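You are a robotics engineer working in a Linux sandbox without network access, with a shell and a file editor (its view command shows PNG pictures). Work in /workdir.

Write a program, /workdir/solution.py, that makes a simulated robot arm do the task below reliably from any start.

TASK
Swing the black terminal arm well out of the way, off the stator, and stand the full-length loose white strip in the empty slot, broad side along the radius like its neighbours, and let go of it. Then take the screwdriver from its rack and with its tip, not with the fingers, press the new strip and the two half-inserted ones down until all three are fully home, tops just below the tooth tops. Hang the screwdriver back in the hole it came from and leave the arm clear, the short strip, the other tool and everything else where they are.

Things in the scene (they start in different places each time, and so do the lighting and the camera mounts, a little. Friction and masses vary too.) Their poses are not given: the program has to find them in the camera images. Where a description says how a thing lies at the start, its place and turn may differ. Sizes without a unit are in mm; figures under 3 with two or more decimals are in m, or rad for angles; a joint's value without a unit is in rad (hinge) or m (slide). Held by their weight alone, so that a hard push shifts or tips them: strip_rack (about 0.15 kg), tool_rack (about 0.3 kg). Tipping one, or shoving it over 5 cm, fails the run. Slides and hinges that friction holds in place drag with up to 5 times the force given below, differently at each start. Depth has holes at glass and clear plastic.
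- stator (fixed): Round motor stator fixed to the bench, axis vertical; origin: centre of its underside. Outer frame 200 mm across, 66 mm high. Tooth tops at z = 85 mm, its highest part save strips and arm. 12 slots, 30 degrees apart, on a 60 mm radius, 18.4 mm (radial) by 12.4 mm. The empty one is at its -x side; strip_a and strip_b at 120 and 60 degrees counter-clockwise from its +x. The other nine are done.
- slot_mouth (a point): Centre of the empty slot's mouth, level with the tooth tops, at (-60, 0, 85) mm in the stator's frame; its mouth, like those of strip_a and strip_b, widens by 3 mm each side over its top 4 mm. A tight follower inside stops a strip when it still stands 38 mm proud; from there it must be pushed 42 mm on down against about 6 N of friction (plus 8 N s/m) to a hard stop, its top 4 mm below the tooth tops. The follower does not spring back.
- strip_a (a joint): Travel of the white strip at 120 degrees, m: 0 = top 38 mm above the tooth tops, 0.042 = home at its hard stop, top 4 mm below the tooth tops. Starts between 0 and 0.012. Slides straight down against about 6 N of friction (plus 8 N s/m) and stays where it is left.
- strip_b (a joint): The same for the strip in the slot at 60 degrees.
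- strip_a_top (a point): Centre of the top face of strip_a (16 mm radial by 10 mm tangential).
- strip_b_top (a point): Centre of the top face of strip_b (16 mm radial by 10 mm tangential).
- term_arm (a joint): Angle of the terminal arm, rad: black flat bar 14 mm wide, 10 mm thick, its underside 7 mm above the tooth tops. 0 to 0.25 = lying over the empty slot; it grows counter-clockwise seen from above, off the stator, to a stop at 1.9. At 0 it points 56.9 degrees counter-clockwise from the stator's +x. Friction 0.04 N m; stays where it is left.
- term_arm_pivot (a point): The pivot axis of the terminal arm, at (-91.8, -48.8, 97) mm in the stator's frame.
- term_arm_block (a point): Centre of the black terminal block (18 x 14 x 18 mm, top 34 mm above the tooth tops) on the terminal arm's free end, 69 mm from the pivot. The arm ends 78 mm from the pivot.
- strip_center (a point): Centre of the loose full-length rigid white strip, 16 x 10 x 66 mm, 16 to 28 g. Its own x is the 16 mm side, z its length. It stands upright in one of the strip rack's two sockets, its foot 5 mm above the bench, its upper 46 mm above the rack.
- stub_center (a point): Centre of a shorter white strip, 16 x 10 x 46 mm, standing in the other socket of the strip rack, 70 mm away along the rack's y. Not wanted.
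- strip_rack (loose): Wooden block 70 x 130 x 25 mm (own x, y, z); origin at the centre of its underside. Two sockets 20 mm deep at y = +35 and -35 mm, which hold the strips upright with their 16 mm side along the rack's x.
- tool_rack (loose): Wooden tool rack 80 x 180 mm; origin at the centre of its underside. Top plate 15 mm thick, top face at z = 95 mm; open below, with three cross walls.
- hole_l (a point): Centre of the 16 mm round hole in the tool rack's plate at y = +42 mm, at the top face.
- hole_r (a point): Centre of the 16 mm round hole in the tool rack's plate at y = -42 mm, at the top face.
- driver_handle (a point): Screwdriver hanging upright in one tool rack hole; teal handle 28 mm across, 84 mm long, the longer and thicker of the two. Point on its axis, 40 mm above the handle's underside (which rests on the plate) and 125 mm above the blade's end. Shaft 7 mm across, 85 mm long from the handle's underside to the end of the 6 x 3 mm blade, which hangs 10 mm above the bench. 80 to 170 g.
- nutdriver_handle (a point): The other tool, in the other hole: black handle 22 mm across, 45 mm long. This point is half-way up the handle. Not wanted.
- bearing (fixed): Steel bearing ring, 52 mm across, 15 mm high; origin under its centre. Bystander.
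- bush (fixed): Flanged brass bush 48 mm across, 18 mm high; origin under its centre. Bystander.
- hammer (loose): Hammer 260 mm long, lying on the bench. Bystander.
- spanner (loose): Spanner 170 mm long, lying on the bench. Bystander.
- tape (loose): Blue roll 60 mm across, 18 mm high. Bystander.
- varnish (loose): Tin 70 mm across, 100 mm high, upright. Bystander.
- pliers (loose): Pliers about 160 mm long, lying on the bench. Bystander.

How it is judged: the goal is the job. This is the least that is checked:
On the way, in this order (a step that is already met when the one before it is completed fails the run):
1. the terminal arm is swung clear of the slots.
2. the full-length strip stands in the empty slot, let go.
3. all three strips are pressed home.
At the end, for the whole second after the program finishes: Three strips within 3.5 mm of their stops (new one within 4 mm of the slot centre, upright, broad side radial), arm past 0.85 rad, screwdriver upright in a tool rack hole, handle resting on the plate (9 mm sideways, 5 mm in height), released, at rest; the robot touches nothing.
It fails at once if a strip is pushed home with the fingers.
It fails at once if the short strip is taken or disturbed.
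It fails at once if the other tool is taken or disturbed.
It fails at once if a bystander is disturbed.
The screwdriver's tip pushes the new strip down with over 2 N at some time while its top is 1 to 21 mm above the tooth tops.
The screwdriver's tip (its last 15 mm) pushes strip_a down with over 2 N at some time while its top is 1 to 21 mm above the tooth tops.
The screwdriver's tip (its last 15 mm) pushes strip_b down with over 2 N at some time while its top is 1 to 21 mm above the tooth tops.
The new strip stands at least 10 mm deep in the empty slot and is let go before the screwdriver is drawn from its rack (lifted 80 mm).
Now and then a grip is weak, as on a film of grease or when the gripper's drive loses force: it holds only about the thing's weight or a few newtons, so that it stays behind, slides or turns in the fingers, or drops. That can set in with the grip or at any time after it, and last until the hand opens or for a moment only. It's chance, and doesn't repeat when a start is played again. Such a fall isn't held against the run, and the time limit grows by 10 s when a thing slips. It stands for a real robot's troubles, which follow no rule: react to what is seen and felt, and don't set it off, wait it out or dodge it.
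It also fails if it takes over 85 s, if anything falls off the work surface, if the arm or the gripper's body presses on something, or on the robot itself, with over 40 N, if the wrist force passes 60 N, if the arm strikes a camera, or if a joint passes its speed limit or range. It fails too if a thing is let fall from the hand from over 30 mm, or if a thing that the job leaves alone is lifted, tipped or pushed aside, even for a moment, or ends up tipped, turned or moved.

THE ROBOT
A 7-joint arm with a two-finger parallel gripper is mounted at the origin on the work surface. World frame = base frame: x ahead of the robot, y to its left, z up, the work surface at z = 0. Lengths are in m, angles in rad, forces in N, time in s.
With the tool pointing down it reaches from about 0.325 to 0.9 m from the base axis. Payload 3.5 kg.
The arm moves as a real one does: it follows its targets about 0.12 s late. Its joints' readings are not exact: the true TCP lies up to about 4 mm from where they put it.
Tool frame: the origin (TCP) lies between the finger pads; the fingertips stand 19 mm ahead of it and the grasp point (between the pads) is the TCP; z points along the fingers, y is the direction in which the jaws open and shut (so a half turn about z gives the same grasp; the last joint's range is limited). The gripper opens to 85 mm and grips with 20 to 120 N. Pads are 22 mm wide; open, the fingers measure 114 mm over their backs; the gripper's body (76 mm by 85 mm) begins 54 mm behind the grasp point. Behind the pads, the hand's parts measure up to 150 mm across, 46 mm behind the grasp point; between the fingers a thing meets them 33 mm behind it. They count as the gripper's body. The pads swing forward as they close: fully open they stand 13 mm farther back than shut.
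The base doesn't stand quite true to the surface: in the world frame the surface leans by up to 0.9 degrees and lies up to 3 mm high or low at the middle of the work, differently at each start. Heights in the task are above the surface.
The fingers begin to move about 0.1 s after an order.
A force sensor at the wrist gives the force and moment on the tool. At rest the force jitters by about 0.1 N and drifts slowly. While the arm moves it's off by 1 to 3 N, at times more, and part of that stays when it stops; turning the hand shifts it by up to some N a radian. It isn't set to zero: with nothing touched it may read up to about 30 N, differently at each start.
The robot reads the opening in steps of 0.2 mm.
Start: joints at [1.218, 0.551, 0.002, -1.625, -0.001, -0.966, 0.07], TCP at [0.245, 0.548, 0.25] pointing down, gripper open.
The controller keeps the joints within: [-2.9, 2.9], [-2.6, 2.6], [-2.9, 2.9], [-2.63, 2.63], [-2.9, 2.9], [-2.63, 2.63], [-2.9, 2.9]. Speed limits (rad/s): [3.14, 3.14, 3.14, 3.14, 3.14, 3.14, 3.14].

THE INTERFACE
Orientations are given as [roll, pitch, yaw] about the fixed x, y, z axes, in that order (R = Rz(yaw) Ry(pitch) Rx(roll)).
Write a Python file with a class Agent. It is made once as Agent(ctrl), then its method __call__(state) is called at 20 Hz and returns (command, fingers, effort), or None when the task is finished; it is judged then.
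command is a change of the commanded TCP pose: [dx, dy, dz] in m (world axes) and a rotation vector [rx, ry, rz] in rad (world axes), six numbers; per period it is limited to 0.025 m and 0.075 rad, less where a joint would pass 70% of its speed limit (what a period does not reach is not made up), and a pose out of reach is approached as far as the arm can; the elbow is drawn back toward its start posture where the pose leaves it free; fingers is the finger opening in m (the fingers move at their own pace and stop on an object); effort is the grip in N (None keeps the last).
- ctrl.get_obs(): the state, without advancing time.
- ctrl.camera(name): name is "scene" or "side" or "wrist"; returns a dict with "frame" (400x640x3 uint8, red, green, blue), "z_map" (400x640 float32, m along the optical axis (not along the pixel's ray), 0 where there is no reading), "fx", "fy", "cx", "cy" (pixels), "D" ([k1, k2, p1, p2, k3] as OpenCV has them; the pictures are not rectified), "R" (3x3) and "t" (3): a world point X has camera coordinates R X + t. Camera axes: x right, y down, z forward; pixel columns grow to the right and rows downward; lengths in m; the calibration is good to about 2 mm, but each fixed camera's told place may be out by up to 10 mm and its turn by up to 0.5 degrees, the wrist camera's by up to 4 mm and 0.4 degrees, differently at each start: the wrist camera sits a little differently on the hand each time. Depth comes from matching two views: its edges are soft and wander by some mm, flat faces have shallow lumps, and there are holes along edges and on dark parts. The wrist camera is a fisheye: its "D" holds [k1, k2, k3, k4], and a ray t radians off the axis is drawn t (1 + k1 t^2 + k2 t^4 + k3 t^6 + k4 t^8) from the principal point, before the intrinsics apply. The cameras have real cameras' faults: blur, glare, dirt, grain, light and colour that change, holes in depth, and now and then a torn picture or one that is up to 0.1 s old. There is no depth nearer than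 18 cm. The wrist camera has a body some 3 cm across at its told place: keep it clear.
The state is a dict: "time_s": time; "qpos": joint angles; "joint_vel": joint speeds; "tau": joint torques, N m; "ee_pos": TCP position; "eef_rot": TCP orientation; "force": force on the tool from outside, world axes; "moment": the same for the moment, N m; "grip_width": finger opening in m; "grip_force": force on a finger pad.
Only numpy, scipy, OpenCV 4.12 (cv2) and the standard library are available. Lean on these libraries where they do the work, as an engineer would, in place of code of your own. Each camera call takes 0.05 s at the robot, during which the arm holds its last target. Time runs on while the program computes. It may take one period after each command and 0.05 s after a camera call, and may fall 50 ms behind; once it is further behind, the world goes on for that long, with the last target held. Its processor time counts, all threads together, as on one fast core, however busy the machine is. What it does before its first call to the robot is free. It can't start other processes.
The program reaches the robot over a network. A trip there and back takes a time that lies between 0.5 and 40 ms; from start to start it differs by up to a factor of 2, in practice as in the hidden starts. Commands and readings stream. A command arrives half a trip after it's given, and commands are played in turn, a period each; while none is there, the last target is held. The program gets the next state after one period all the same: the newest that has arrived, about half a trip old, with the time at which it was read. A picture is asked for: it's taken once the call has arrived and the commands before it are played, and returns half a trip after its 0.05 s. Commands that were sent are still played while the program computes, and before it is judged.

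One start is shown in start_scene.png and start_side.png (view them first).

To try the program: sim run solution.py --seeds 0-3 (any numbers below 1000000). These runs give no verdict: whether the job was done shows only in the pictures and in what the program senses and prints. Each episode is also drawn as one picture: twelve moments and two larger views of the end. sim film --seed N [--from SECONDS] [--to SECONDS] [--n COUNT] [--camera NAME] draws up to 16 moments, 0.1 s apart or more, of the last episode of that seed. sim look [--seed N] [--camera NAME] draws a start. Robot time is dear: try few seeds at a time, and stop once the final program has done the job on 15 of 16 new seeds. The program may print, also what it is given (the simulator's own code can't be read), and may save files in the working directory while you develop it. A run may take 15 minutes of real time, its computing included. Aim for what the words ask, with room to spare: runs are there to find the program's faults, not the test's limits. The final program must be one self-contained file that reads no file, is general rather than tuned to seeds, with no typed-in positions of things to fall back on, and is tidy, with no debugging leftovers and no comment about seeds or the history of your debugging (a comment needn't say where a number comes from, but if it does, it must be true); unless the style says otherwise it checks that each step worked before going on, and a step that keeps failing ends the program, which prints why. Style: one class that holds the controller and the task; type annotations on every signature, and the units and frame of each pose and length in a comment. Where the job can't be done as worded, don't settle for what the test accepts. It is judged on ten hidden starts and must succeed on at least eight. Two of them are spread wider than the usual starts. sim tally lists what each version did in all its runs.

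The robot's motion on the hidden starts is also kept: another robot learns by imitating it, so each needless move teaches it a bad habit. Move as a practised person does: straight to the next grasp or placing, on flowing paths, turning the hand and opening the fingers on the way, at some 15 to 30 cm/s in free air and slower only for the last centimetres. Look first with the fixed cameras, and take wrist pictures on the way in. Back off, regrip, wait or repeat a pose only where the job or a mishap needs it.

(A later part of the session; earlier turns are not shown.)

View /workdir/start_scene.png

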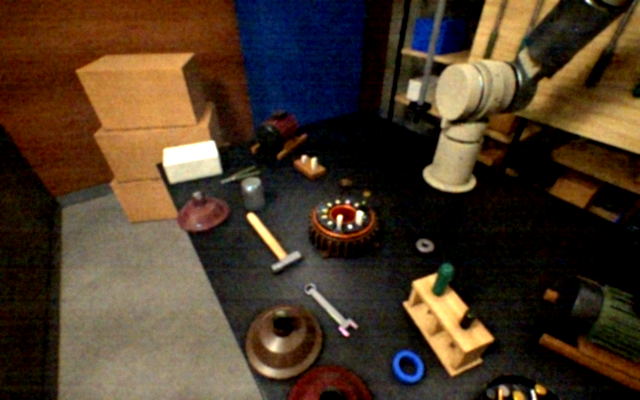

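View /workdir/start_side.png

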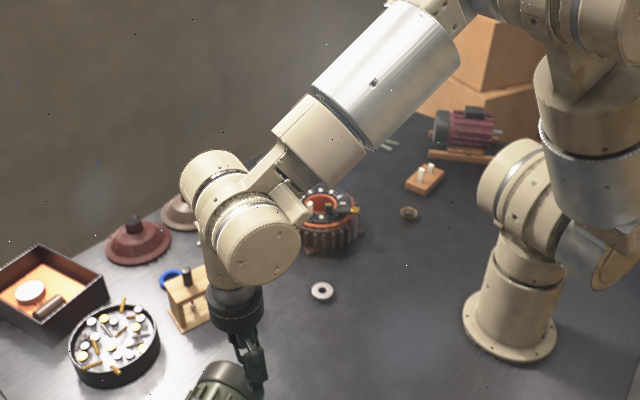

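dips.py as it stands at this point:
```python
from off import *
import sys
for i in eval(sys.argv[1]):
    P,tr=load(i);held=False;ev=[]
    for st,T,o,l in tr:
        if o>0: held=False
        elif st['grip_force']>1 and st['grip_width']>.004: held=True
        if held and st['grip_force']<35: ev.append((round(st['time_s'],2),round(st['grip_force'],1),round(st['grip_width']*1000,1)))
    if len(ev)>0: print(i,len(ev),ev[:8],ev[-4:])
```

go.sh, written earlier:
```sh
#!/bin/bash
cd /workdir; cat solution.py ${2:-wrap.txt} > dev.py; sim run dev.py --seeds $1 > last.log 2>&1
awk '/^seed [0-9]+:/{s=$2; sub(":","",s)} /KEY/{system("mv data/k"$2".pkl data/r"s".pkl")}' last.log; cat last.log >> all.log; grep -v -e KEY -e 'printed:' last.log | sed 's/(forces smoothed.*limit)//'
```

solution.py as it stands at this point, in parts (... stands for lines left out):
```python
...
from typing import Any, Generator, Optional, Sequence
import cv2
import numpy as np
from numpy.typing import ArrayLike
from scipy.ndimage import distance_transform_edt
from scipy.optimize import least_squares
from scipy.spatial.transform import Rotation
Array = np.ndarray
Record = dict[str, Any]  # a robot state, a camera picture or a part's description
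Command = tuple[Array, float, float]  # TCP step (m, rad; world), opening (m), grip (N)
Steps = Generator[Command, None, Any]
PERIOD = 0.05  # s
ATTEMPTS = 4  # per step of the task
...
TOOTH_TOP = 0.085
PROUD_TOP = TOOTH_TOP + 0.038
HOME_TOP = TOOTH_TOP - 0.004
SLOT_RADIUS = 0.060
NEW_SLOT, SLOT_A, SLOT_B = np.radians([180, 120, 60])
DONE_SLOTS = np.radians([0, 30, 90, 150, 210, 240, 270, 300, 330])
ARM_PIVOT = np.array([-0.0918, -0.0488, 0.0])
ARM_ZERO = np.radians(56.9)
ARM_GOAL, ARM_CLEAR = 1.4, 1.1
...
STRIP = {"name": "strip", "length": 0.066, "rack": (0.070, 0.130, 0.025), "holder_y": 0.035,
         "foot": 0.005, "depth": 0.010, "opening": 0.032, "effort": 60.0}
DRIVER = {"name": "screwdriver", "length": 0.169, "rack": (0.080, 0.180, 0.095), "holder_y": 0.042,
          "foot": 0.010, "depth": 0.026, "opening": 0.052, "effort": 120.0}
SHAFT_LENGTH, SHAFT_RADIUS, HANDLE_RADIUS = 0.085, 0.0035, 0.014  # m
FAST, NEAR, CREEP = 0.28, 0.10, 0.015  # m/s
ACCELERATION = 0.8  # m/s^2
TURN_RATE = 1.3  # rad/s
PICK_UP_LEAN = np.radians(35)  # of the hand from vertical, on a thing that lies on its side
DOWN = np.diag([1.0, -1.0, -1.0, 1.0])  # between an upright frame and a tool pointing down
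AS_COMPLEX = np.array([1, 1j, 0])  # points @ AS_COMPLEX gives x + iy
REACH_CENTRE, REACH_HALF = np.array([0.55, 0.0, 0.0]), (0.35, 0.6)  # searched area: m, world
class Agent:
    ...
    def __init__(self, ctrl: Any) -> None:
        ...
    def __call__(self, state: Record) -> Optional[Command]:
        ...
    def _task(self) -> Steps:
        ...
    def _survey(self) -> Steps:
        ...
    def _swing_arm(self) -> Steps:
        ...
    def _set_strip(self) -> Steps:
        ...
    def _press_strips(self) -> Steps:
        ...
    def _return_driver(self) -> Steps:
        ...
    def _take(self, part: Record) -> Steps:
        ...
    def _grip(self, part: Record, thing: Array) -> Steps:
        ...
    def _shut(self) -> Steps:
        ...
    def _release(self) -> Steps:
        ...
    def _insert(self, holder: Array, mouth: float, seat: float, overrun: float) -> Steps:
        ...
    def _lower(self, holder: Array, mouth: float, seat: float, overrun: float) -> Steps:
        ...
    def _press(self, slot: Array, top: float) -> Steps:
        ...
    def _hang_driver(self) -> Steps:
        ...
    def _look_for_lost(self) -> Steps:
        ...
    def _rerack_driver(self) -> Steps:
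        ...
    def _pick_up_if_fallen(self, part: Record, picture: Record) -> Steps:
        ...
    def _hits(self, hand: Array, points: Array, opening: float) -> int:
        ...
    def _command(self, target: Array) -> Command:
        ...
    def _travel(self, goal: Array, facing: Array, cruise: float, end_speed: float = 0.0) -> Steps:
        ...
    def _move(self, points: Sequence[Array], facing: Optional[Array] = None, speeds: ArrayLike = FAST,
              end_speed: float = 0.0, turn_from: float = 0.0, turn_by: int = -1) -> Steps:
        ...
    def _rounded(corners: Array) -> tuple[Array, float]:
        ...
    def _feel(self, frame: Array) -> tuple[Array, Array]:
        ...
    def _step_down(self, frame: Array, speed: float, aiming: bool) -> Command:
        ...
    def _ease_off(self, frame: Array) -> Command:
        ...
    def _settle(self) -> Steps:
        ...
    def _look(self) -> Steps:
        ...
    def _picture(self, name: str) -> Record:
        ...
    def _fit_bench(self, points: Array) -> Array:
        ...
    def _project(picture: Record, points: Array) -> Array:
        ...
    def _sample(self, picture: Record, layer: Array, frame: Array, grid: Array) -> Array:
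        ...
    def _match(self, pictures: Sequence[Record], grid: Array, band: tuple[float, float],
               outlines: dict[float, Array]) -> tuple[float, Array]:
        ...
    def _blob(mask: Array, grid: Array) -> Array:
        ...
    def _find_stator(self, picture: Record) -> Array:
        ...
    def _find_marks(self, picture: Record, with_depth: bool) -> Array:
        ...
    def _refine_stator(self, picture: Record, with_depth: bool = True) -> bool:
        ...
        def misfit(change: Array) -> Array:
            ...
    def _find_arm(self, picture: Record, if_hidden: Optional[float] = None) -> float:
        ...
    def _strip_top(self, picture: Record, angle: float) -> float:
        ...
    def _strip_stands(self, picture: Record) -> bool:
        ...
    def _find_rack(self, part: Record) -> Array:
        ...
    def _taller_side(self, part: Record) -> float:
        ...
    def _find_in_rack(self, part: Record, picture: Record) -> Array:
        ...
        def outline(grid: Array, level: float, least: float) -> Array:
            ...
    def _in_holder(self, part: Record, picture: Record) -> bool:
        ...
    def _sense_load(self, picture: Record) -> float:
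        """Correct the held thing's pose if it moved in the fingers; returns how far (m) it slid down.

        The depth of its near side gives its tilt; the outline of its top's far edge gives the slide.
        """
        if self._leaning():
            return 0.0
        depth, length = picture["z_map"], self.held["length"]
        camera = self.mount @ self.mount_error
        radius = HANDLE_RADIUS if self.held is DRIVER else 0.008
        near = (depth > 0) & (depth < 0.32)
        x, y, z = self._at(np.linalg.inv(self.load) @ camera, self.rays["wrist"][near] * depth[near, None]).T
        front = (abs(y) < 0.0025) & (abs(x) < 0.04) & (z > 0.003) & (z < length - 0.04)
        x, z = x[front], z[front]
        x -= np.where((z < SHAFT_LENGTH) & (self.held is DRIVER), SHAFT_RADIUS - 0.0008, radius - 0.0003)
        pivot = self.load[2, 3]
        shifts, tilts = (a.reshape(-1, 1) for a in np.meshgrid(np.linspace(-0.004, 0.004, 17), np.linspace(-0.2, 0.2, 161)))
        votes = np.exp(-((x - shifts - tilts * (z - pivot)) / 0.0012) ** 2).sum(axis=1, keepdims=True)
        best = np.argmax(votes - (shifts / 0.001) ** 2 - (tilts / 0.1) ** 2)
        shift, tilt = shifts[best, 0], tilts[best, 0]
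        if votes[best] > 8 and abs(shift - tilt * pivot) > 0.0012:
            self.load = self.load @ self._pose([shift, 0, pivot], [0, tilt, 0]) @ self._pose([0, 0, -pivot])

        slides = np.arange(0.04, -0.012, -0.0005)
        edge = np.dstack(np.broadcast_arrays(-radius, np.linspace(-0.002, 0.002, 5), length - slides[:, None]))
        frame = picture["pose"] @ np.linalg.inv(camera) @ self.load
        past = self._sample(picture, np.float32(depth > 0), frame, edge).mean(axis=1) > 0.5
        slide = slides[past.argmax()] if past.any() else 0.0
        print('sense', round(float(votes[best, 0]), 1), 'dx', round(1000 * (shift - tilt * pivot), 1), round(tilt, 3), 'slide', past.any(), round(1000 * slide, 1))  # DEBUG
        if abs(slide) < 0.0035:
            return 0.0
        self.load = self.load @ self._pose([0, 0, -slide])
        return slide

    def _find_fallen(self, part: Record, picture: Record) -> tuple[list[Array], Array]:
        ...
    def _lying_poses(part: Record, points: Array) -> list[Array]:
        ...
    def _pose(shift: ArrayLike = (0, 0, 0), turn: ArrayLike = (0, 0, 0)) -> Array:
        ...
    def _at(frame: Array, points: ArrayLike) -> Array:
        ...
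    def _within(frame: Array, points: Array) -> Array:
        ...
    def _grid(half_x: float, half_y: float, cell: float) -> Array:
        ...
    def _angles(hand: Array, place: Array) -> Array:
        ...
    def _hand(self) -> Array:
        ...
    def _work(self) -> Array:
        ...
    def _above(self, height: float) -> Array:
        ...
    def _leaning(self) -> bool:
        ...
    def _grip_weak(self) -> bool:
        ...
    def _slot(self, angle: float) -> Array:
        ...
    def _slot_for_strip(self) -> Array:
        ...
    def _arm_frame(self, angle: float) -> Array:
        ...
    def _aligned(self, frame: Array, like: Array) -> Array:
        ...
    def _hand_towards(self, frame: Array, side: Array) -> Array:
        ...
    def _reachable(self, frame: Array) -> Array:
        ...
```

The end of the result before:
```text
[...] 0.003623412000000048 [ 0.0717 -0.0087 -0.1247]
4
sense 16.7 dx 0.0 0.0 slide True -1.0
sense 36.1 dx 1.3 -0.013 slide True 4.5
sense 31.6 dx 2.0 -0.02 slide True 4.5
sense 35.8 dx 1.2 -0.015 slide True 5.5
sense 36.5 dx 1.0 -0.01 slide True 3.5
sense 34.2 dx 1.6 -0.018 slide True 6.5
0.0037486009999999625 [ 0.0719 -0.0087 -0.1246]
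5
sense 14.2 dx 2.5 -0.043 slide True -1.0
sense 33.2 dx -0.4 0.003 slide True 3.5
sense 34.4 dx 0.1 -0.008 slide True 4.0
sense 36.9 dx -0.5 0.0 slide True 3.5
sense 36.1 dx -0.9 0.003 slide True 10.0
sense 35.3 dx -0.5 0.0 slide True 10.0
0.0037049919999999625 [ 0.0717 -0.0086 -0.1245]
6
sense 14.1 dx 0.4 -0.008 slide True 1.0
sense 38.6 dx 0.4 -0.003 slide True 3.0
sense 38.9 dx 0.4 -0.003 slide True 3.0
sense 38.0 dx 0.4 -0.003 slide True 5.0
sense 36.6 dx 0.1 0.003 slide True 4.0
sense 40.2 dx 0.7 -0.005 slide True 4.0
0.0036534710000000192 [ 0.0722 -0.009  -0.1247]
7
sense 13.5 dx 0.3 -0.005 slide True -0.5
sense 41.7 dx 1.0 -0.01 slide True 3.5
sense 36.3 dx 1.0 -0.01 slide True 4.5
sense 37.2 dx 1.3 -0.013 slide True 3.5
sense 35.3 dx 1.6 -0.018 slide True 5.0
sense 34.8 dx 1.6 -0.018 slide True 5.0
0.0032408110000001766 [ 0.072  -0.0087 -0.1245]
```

```bash
cd /workdir; cat > ed.py <<'E'
s=open('/workdir/solution.py').read()
def rep(a,b):
    global s
    assert s.count(a)==1,(s.count(a),a)
    s=s.replace(a,b);open('/workdir/solution.py','w').write(s)
E
python3 - <<'E'
from ed import rep
rep("radius = HANDLE_RADIUS if self.held is DRIVER else 0.008","radius, top_radius = (HANDLE_RADIUS, 0.011) if self.held is DRIVER else (0.008, 0.008)")
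rep("np.broadcast_arrays(-radius,","np.broadcast_arrays(-top_radius,")
rep("SHAFT_RADIUS - 0.0008, radius - 0.0003)","SHAFT_RADIUS, radius) - 0.0003")
rep("abs(shift - tilt * pivot) > 0.0012","abs(shift - tilt * pivot) > 0.0015")
E
./go.sh 8-15 | grep -v -e drawn -e refine -e stator | cut -c1-150; python3 dips.py "range(8,16)"
```

```text
seed 8: ran (33.52 s, 0.08 s of it while the program computed)
  peaks : {'wrist_N': 22.23, 'joint_speed': 0.31}
    arm 364 0.012699512219232486
    rack 0.75 [0.417  0.385  0.0037]
    rack 0.73 [ 0.487  -0.203   0.0051]
    arm 168 1.2737780943241712
    inspect 9045 143 [0.0007 0.0346 0.    ] [-0.0111 -0.0032  0.    ]
    sense 0.0 dx 0.0 0.0 slide True -1.0
    sense 18.0 dx -1.1 0.02 slide True -2.0
    insert 0.05779437762079332 [0.0003 0.0001 0.0575]
    tops dict_values([0.11788029968738556, 0.11301049590110779, 0.12154430150985718])
    inspect 11855 468 [ 0.0007 -0.0416  0.    ] [-0.0015 -0.0169  0.    ]
    sense 28.2 dx 0.7 -0.005 slide True 0.5
    sense 37.0 dx -0.6 0.008 slide True 1.0
    press [ 0.9031  0.1777 82.017 ] [-0.8105 -0.2177 19.5426] 12.321564418387915 0.0813629076971755
    sense 37.9 dx 0.0 0.0 slide True -0.0
    press [ 1.0296 -0.2779 82.1717] [ 0.3438 -0.7718 17.0914] 12.02691364832339 0.08242547539898983
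    sense 38.6 dx 0.4 -0.003 slide True 1.0
    press [ 2.6448  0.9694 81.6579] [ 0.4626  0.7832 18.7427] 5.52746945189773 0.08219499734299889
    sense 38.3 dx 0.1 0.003 slide True -0.0
    top 0.08003584295511246 True
    top 0.08132342249155045 True
    top 0.08091041445732117 True
    sense 41.0 dx -0.2 0.005 slide True 1.5
    insert 0.009977126105245815 [ 0.0003 -0.0009  0.0099]
    Done: arm swung clear, three strips home, screwdriver back in its hole.
seed 9: ran (32.07 s, 0.08 s of it while the program computed)
  peaks : {'wrist_N': 23.84, 'joint_speed': 0.29}
    arm 380 0.16781734691068323
    rack 0.84 [ 0.487  -0.224   0.0061]
    rack 0.7 [0.564  0.301  0.0011]
    arm 121 1.2810329629213297
    inspect 9089 148 [ 0.0007 -0.0352  0.    ] [-0.0001 -0.0099  0.    ]
    sense 0.0 dx 0.0 0.0 slide True -1.0
    sense 12.5 dx 0.0 0.0 slide True -0.0
    insert 0.05448710300756563 [-0.0001  0.0001  0.0537]
    tops dict_values([0.11334032565355301, 0.11113853007555008, 0.12293123453855515])
    inspect 11846 488 [ 0.0002 -0.0419  0.    ] [ 0.0018 -0.0049  0.    ]
    sense 26.7 dx 0.6 -0.008 slide True -1.0
    sense 31.2 dx 0.6 -0.008 slide True -0.5
    press [ 0.745   0.4554 81.35  ] [-1.4802  0.0239 20.143 ] 12.515304308413217 0.081
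    sense 33.6 dx 0.6 -0.008 slide True -1.0
    press [ 1.205  -0.3129 81.432 ] [-0.2194 -1.9428 18.4167] 11.37256093674151 0.08107304608834129
    sense 34.3 dx 0.2 -0.005 slide True -1.0
    press [ 1.3509  1.6226 81.2329] [ 0.4586  1.3282 16.6827] 5.9730245876357735 0.081
    sense 35.1 dx 0.2 -0.005 slide True -0.0
    top 0.0808926671743393 True
    top 0.08095601201057434 True
    top 0.08118044584989548 True
    sense 34.7 dx 0.2 -0.005 slide True -0.5
    insert 0.00979790210659678 [0.0008 0.0002 0.0098]
    Done: arm swung clear, three strips home, screwdriver back in its hole.
seed 10: ran (32.62 s, 0.08 s of it while the program computed)
  peaks : {'wrist_N': 22.68, 'joint_speed': 0.47}
    arm 369 0.14643595034830545
    rack 0.87 [0.62   0.259  0.0051]
    rack 0.73 [ 0.466  -0.322   0.0005]
    arm 158 1.269220871357851
    inspect 9092 147 [-0.0003 -0.0348  0.    ] [ 0.0038 -0.0067  0.    ]
    sense 0.0 dx 0.0 0.0 slide True -0.0
    sense 19.0 dx 0.1 -0.003 slide True -1.0
    insert 0.057426332439220566 [ 0.0005 -0.0001  0.057 ]
    tops dict_values([0.11179111152887344, 0.11331667751073837, 0.12173373997211456])
    inspect 11882 503 [0.001  0.0431 0.    ] [-0.0051 -0.0138  0.    ]
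    sense 28.0 dx -0.1 -0.003 slide True 0.5
    sense 31.7 dx -1.4 0.01 slide True -0.5
    press [ 1.245   0.2619 81.3351] [-0.8731  2.1331 18.0594] 7.568113699023271 0.081
    sense 32.8 dx -0.7 0.005 slide True -1.0
    press [ 1.0896  0.003  81.408 ] [-1.0711  1.6098 19.4402] 8.344139457781825 0.081
    sense 29.8 dx -0.7 0.005 slide True -1.0
    press [ 1.9298 -0.1641 81.1023] [ 0.3795  1.6346 17.4885] 5.608659598083115 0.081
    sense 36.2 dx -1.1 0.008 slide True -1.0
    top 0.08071687817573547 True
    top 0.08078272640705109 True
    top 0.08097836375236511 True
    sense 31.0 dx -0.5 0.0 slide True -1.0
    insert 0.009959071377017117 [ 0.0008 -0.0005  0.0099]
    Done: arm swung clear, three strips home, screwdriver back in its hole.
seed 11: ran (32.89 s, 0.08 s of it while the program computed)
  peaks : {'wrist_N': 21.57, 'joint_speed': 0.37}
    arm 367 0.03425357312869707
    rack 0.89 [ 0.445   0.329  -0.0065]
    rack 0.7 [ 0.438  -0.252   0.0001]
    arm 120 1.244904070236502
    inspect 9052 165 [ 0.0008 -0.0352  0.    ] [0.0033 0.0014 0.    ]
    sense 0.0 dx 0.0 0.0 slide True -2.0
    sense 16.3 dx -0.4 0.008 slide True -2.5
    insert 0.05707879551507128 [ 0.0002 -0.0001  0.0568]
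    tops dict_values([0.11376132071018219, 0.12155638635158539, 0.12252825498580933])
    inspect 11880 461 [0.0006 0.043  0.    ] [-0.0009 -0.0053  0.    ]
    sense 29.4 dx -1.4 0.01 slide True 0.5
    sense 40.3 dx 0.6 -0.008 slide True -0.5
    press [ 0.7168 -0.3589 81.3136] [-1.4079  0.8776 19.5197] 12.148198603843488 0.081
    sense 38.4 dx -0.1 -0.003 slide True -0.5
    press [ 0.786  -0.1183 81.3436] [-0.1325  1.1247 17.8139] 11.481715809153311 0.081
    sense 38.3 dx 0.6 -0.008 slide True -0.5
    press [ 1.8755 -0.6641 80.897 ] [ 0.383   1.1013 17.2316] 6.046727863075221 0.081
    sense 40.1 dx 0.4 -0.01 slide True -0.0
    top 0.08085102587938309 True
    top 0.08119609951972961 True
    top 0.08153911679983139 True
    sense 41.9 dx -0.5 0.0 slide True 0.5
    insert 0.009969660853547703 [ 0.0006 -0.      0.0099]
    Done: arm swung clear, three strips home, screwdriver back in its hole.
seed 12: ran (33.51 s, 0.07 s of it while the program computed)
  peaks : {'wrist_N': 22.22, 'joint_speed': 0.33}
    arm 366 0.03597668823128099
    rack 0.88 [ 0.4939 -0.364   0.0075]
    rack 0.68 [0.5849 0.231  0.0057]
    arm 119 1.2959429031209166
    inspect 9096 138 [-0.0003  0.0354  0.    ] [-0.0011 -0.0077  0.    ]
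    sense 0.0 dx 0.0 0.0 slide True 0.5
    sense 10.5 dx 0.7 -0.013 slide True -0.0
    insert 0.05478559290395463 [0.0001 0.0001 0.0539]
    tops dict_values([0.11735497415065765, 0.11780446767807007, 0.12290216237306595])
    inspect 11823 472 [ 0.0003 -0.042   0.    ] [-0.003  -0.0003  0.    ]
    sense 23.5 dx 0.0 0.0 slide True -0.0
    sense 30.4 dx -0.4 0.003 slide True 0.5
    press [ 0.8723  0.2772 81.8974] [-1.6993  0.4097 20.9302] 12.191999990965403 0.08162404753688193
    sense 33.7 dx 2.6 -0.015 slide True 4.5
    press [ 2.0022  0.0229 83.5026] [ 1.3318 -0.0635 17.9316] 12.112436370950538 0.08362448741805201
    sense 37.6 dx -0.4 0.003 slide True -1.5
    press [ 1.7996  1.1428 80.7137] [ 0.209   1.6384 16.3851] 5.413325446789606 0.081
    sense 36.8 dx -0.8 0.005 slide True -1.5
    top 0.08058756589889526 True
    top 0.08059284836053848 True
    top 0.08086904883384705 True
    sense 37.6 dx -0.8 0.005 slide True -1.5
    insert 0.008993341068680596 [0.001  0.0003 0.0089]
    Done: arm swung clear, three strips home, screwdriver back in its hole.
seed 13: ran (32.25 s, 0.09 s of it while the program computed)
  peaks : {'wrist_N': 20.94, 'joint_speed': 0.31}
    arm 355 0.07652905589052716
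    rack 0.83 [ 0.592  -0.252   0.0061]
    rack 0.67 [0.606  0.245  0.0057]
    arm 118 1.269257132503343
    inspect 9075 150 [0.0003 0.0351 0.    ] [ 0.0033 -0.0092  0.    ]
    sense 0.0 dx 0.0 0.0 slide True 0.5
    sense 16.7 dx 0.3 -0.005 slide True -0.5
    insert 0.05769992514445484 [0.0004 0.0002 0.0574]
    tops dict_values([0.11787943542003632, 0.11293178051710129, 0.12177853286266327])
    inspect 11848 457 [0.0003 0.0419 0.    ] [ 0.0012 -0.0038  0.    ]
    sense 26.3 dx -0.1 -0.003 slide True 0.5
    sense 34.3 dx -0.4 0.003 slide True 0.5
    press [ 0.953   0.7263 82.226 ] [-1.2271  0.4148 19.4567] 11.944988253613875 0.08177230218691921
    sense 38.2 dx -0.4 0.003 slide True -0.0
    press [ 0.8997 -0.1032 82.3192] [-0.0955 -0.6706 17.6819] 6.135371063168677 0.08267190623560783
    sense 38.4 dx -0.1 -0.003 slide True -0.0
    press [ 1.706   1.0774 82.1077] [ 0.0073  0.4792 16.4761] 6.019884085011061 0.08198291816731659
    sense 37.7 dx -0.4 0.003 slide True -0.0
    top 0.08036969602108002 True
    top 0.0806911289691925 True
    top 0.0809800773859024 True
    sense 36.5 dx -0.4 0.003 slide True -0.0
    insert 0.009989203381653221 [0.0005 0.0006 0.01  ]
    Done: arm swung clear, three strips home, screwdriver back in its hole.
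seed 14: ran (32.17 s, 0.07 s of it while the program computed)
  peaks : {'wrist_N': 20.96, 'joint_speed': 0.35}
    arm 373 0.1460235519724233
    rack 0.73 [ 0.5289 -0.252   0.0029]
    rack 0.78 [0.5569 0.224  0.0019]
    arm 153 1.2923386993120574
    inspect 9148 135 [0.0002 0.0349 0.    ] [-0.0012 -0.0124  0.    ]
    sense 0.0 dx 0.0 0.0 slide True -1.0
    sense 17.0 dx 0.7 -0.013 slide True -1.0
    insert 0.05728394548591245 [ 0.0004 -0.      0.057 ]
    tops dict_values([0.11715271323919296, 0.11830244958400726, 0.12137340009212494])
    inspect 11927 500 [0.0007 0.0422 0.    ] [ 0.0029 -0.0029  0.    ]
    sense 27.5 dx -0.4 0.003 slide True -1.0
    sense 35.1 dx -0.7 0.005 slide True -1.5
    press [ 1.1738  0.0003 80.8695] [ 0.3986  1.819  18.0571] 12.80967381835009 0.081
    sense 32.9 dx -1.1 0.008 slide True -1.5
    press [ 0.9907  0.1279 80.9892] [ 0.2669  1.2206 16.2365] 11.234833349110884 0.081
    sense 33.1 dx -0.4 0.003 slide True -2.0
    press [ 1.6317  0.1665 80.5297] [-0.733   2.2283 17.0769] 5.193441942478459 0.081
    sense 31.6 dx -0.7 0.005 slide True -2.0
    top 0.08058570325374603 True
    top 0.08143694698810577 True
    top 0.08130244165658951 True
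    sense 34.3 dx -1.1 0.008 slide True -2.0
    insert 0.009944766184893025 [0.0007 0.0002 0.0099]
    Done: arm swung clear, three strips home, screwdriver back in its hole.
seed 15: ran (32.21 s, 0.07 s of it while the program computed)
  peaks : {'wrist_N': 25.21, 'joint_speed': 0.5}
    arm 424 0.1928996314512305
    rack 0.87 [0.501 0.217 0.007]
    rack 0.66 [ 0.417  -0.322  -0.0017]
    arm 149 1.2250943758531059
    inspect 9066 152 [-0.0002 -0.0349  0.    ] [-0.0019  0.0001  0.    ]
    sense 0.0 dx 0.0 0.0 slide True -0.0
    sense 8.7 dx 0.7 -0.013 slide True 0.5
    insert 0.05791777003988381 [0.0002 0.     0.0575]
    tops dict_values([0.11210574209690094, 0.12267744541168213, 0.12164920568466187])
    inspect 11850 463 [0.0006 0.0418 0.    ] [-0.0041 -0.0119  0.    ]
    sense 21.4 dx 0.7 -0.005 slide True -0.0
    sense 33.1 dx -0.6 0.008 slide True -0.0
    press [ 0.8009 -0.1864 81.9143] [-1.7079  0.299  20.8579] 12.700734952104064 0.08164159027987367
    sense 29.7 dx 0.1 0.003 slide True -0.0
    press [ 1.1678 -0.0649 81.9453] [-0.1788  1.1101 20.9395] 11.65804051694322 0.08229455117270743
    sense 31.0 dx -0.6 0.008 slide True -0.0
    press [ 1.8718 -0.1325 81.6673] [ 0.4181  1.322  17.7665] 6.128245041155375 0.0820285559737796
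    sense 26.1 dx 0.1 0.003 slide True -0.0
    top 0.08080784976482391 True
    top 0.08065944164991379 True
    top 0.08035203814506531 True
    sense 36.1 dx 0.0 0.0 slide True -0.0
    insert 0.009944489416587092 [ 0.0007 -0.0002  0.0099]
    Done: arm swung clear, three strips home, screwdriver back in its hole.
8 run
8 1 [(18.14, 9.5, 27.6)] [(18.14, 9.5, 27.6)]
9 77 [(9.85, 4.1, 9.9), (9.9, 3.9, 9.9), (9.95, 3.9, 9.9), (10.0, 3.8, 9.9), (10.05, 3.8, 9.9), (10.1, 3.8, 9.9), (10.15, 3.8, 9.9), (10.2, 3.8, 9.9)] [(13.58, 4.2, 9.9), (13.63, 4.3, 9.9), (13.68, 4.4, 9.9), (13.73, 4.5, 9.9)]
10 1 [(17.4, 10.2, 27.6)] [(17.4, 10.2, 27.6)]
12 51 [(11.37, 27.1, 9.5), (11.42, 19.4, 9.7), (11.47, 18.0, 9.7), (11.52, 17.8, 9.7), (11.57, 17.7, 9.7), (11.62, 17.7, 9.7), (11.67, 17.7, 9.7), (11.72, 17.7, 9.7)] [(13.8, 17.7, 9.7), (17.85, 9.4, 27.6), (22.27, 20.7, 27.4), (22.32, 9.8, 27.7)]
14 1 [(16.96, 9.8, 27.6)] [(16.96, 9.8, 27.6)]
15 1 [(16.76, 9.3, 27.6)] [(16.76, 9.3, 27.6)]
```

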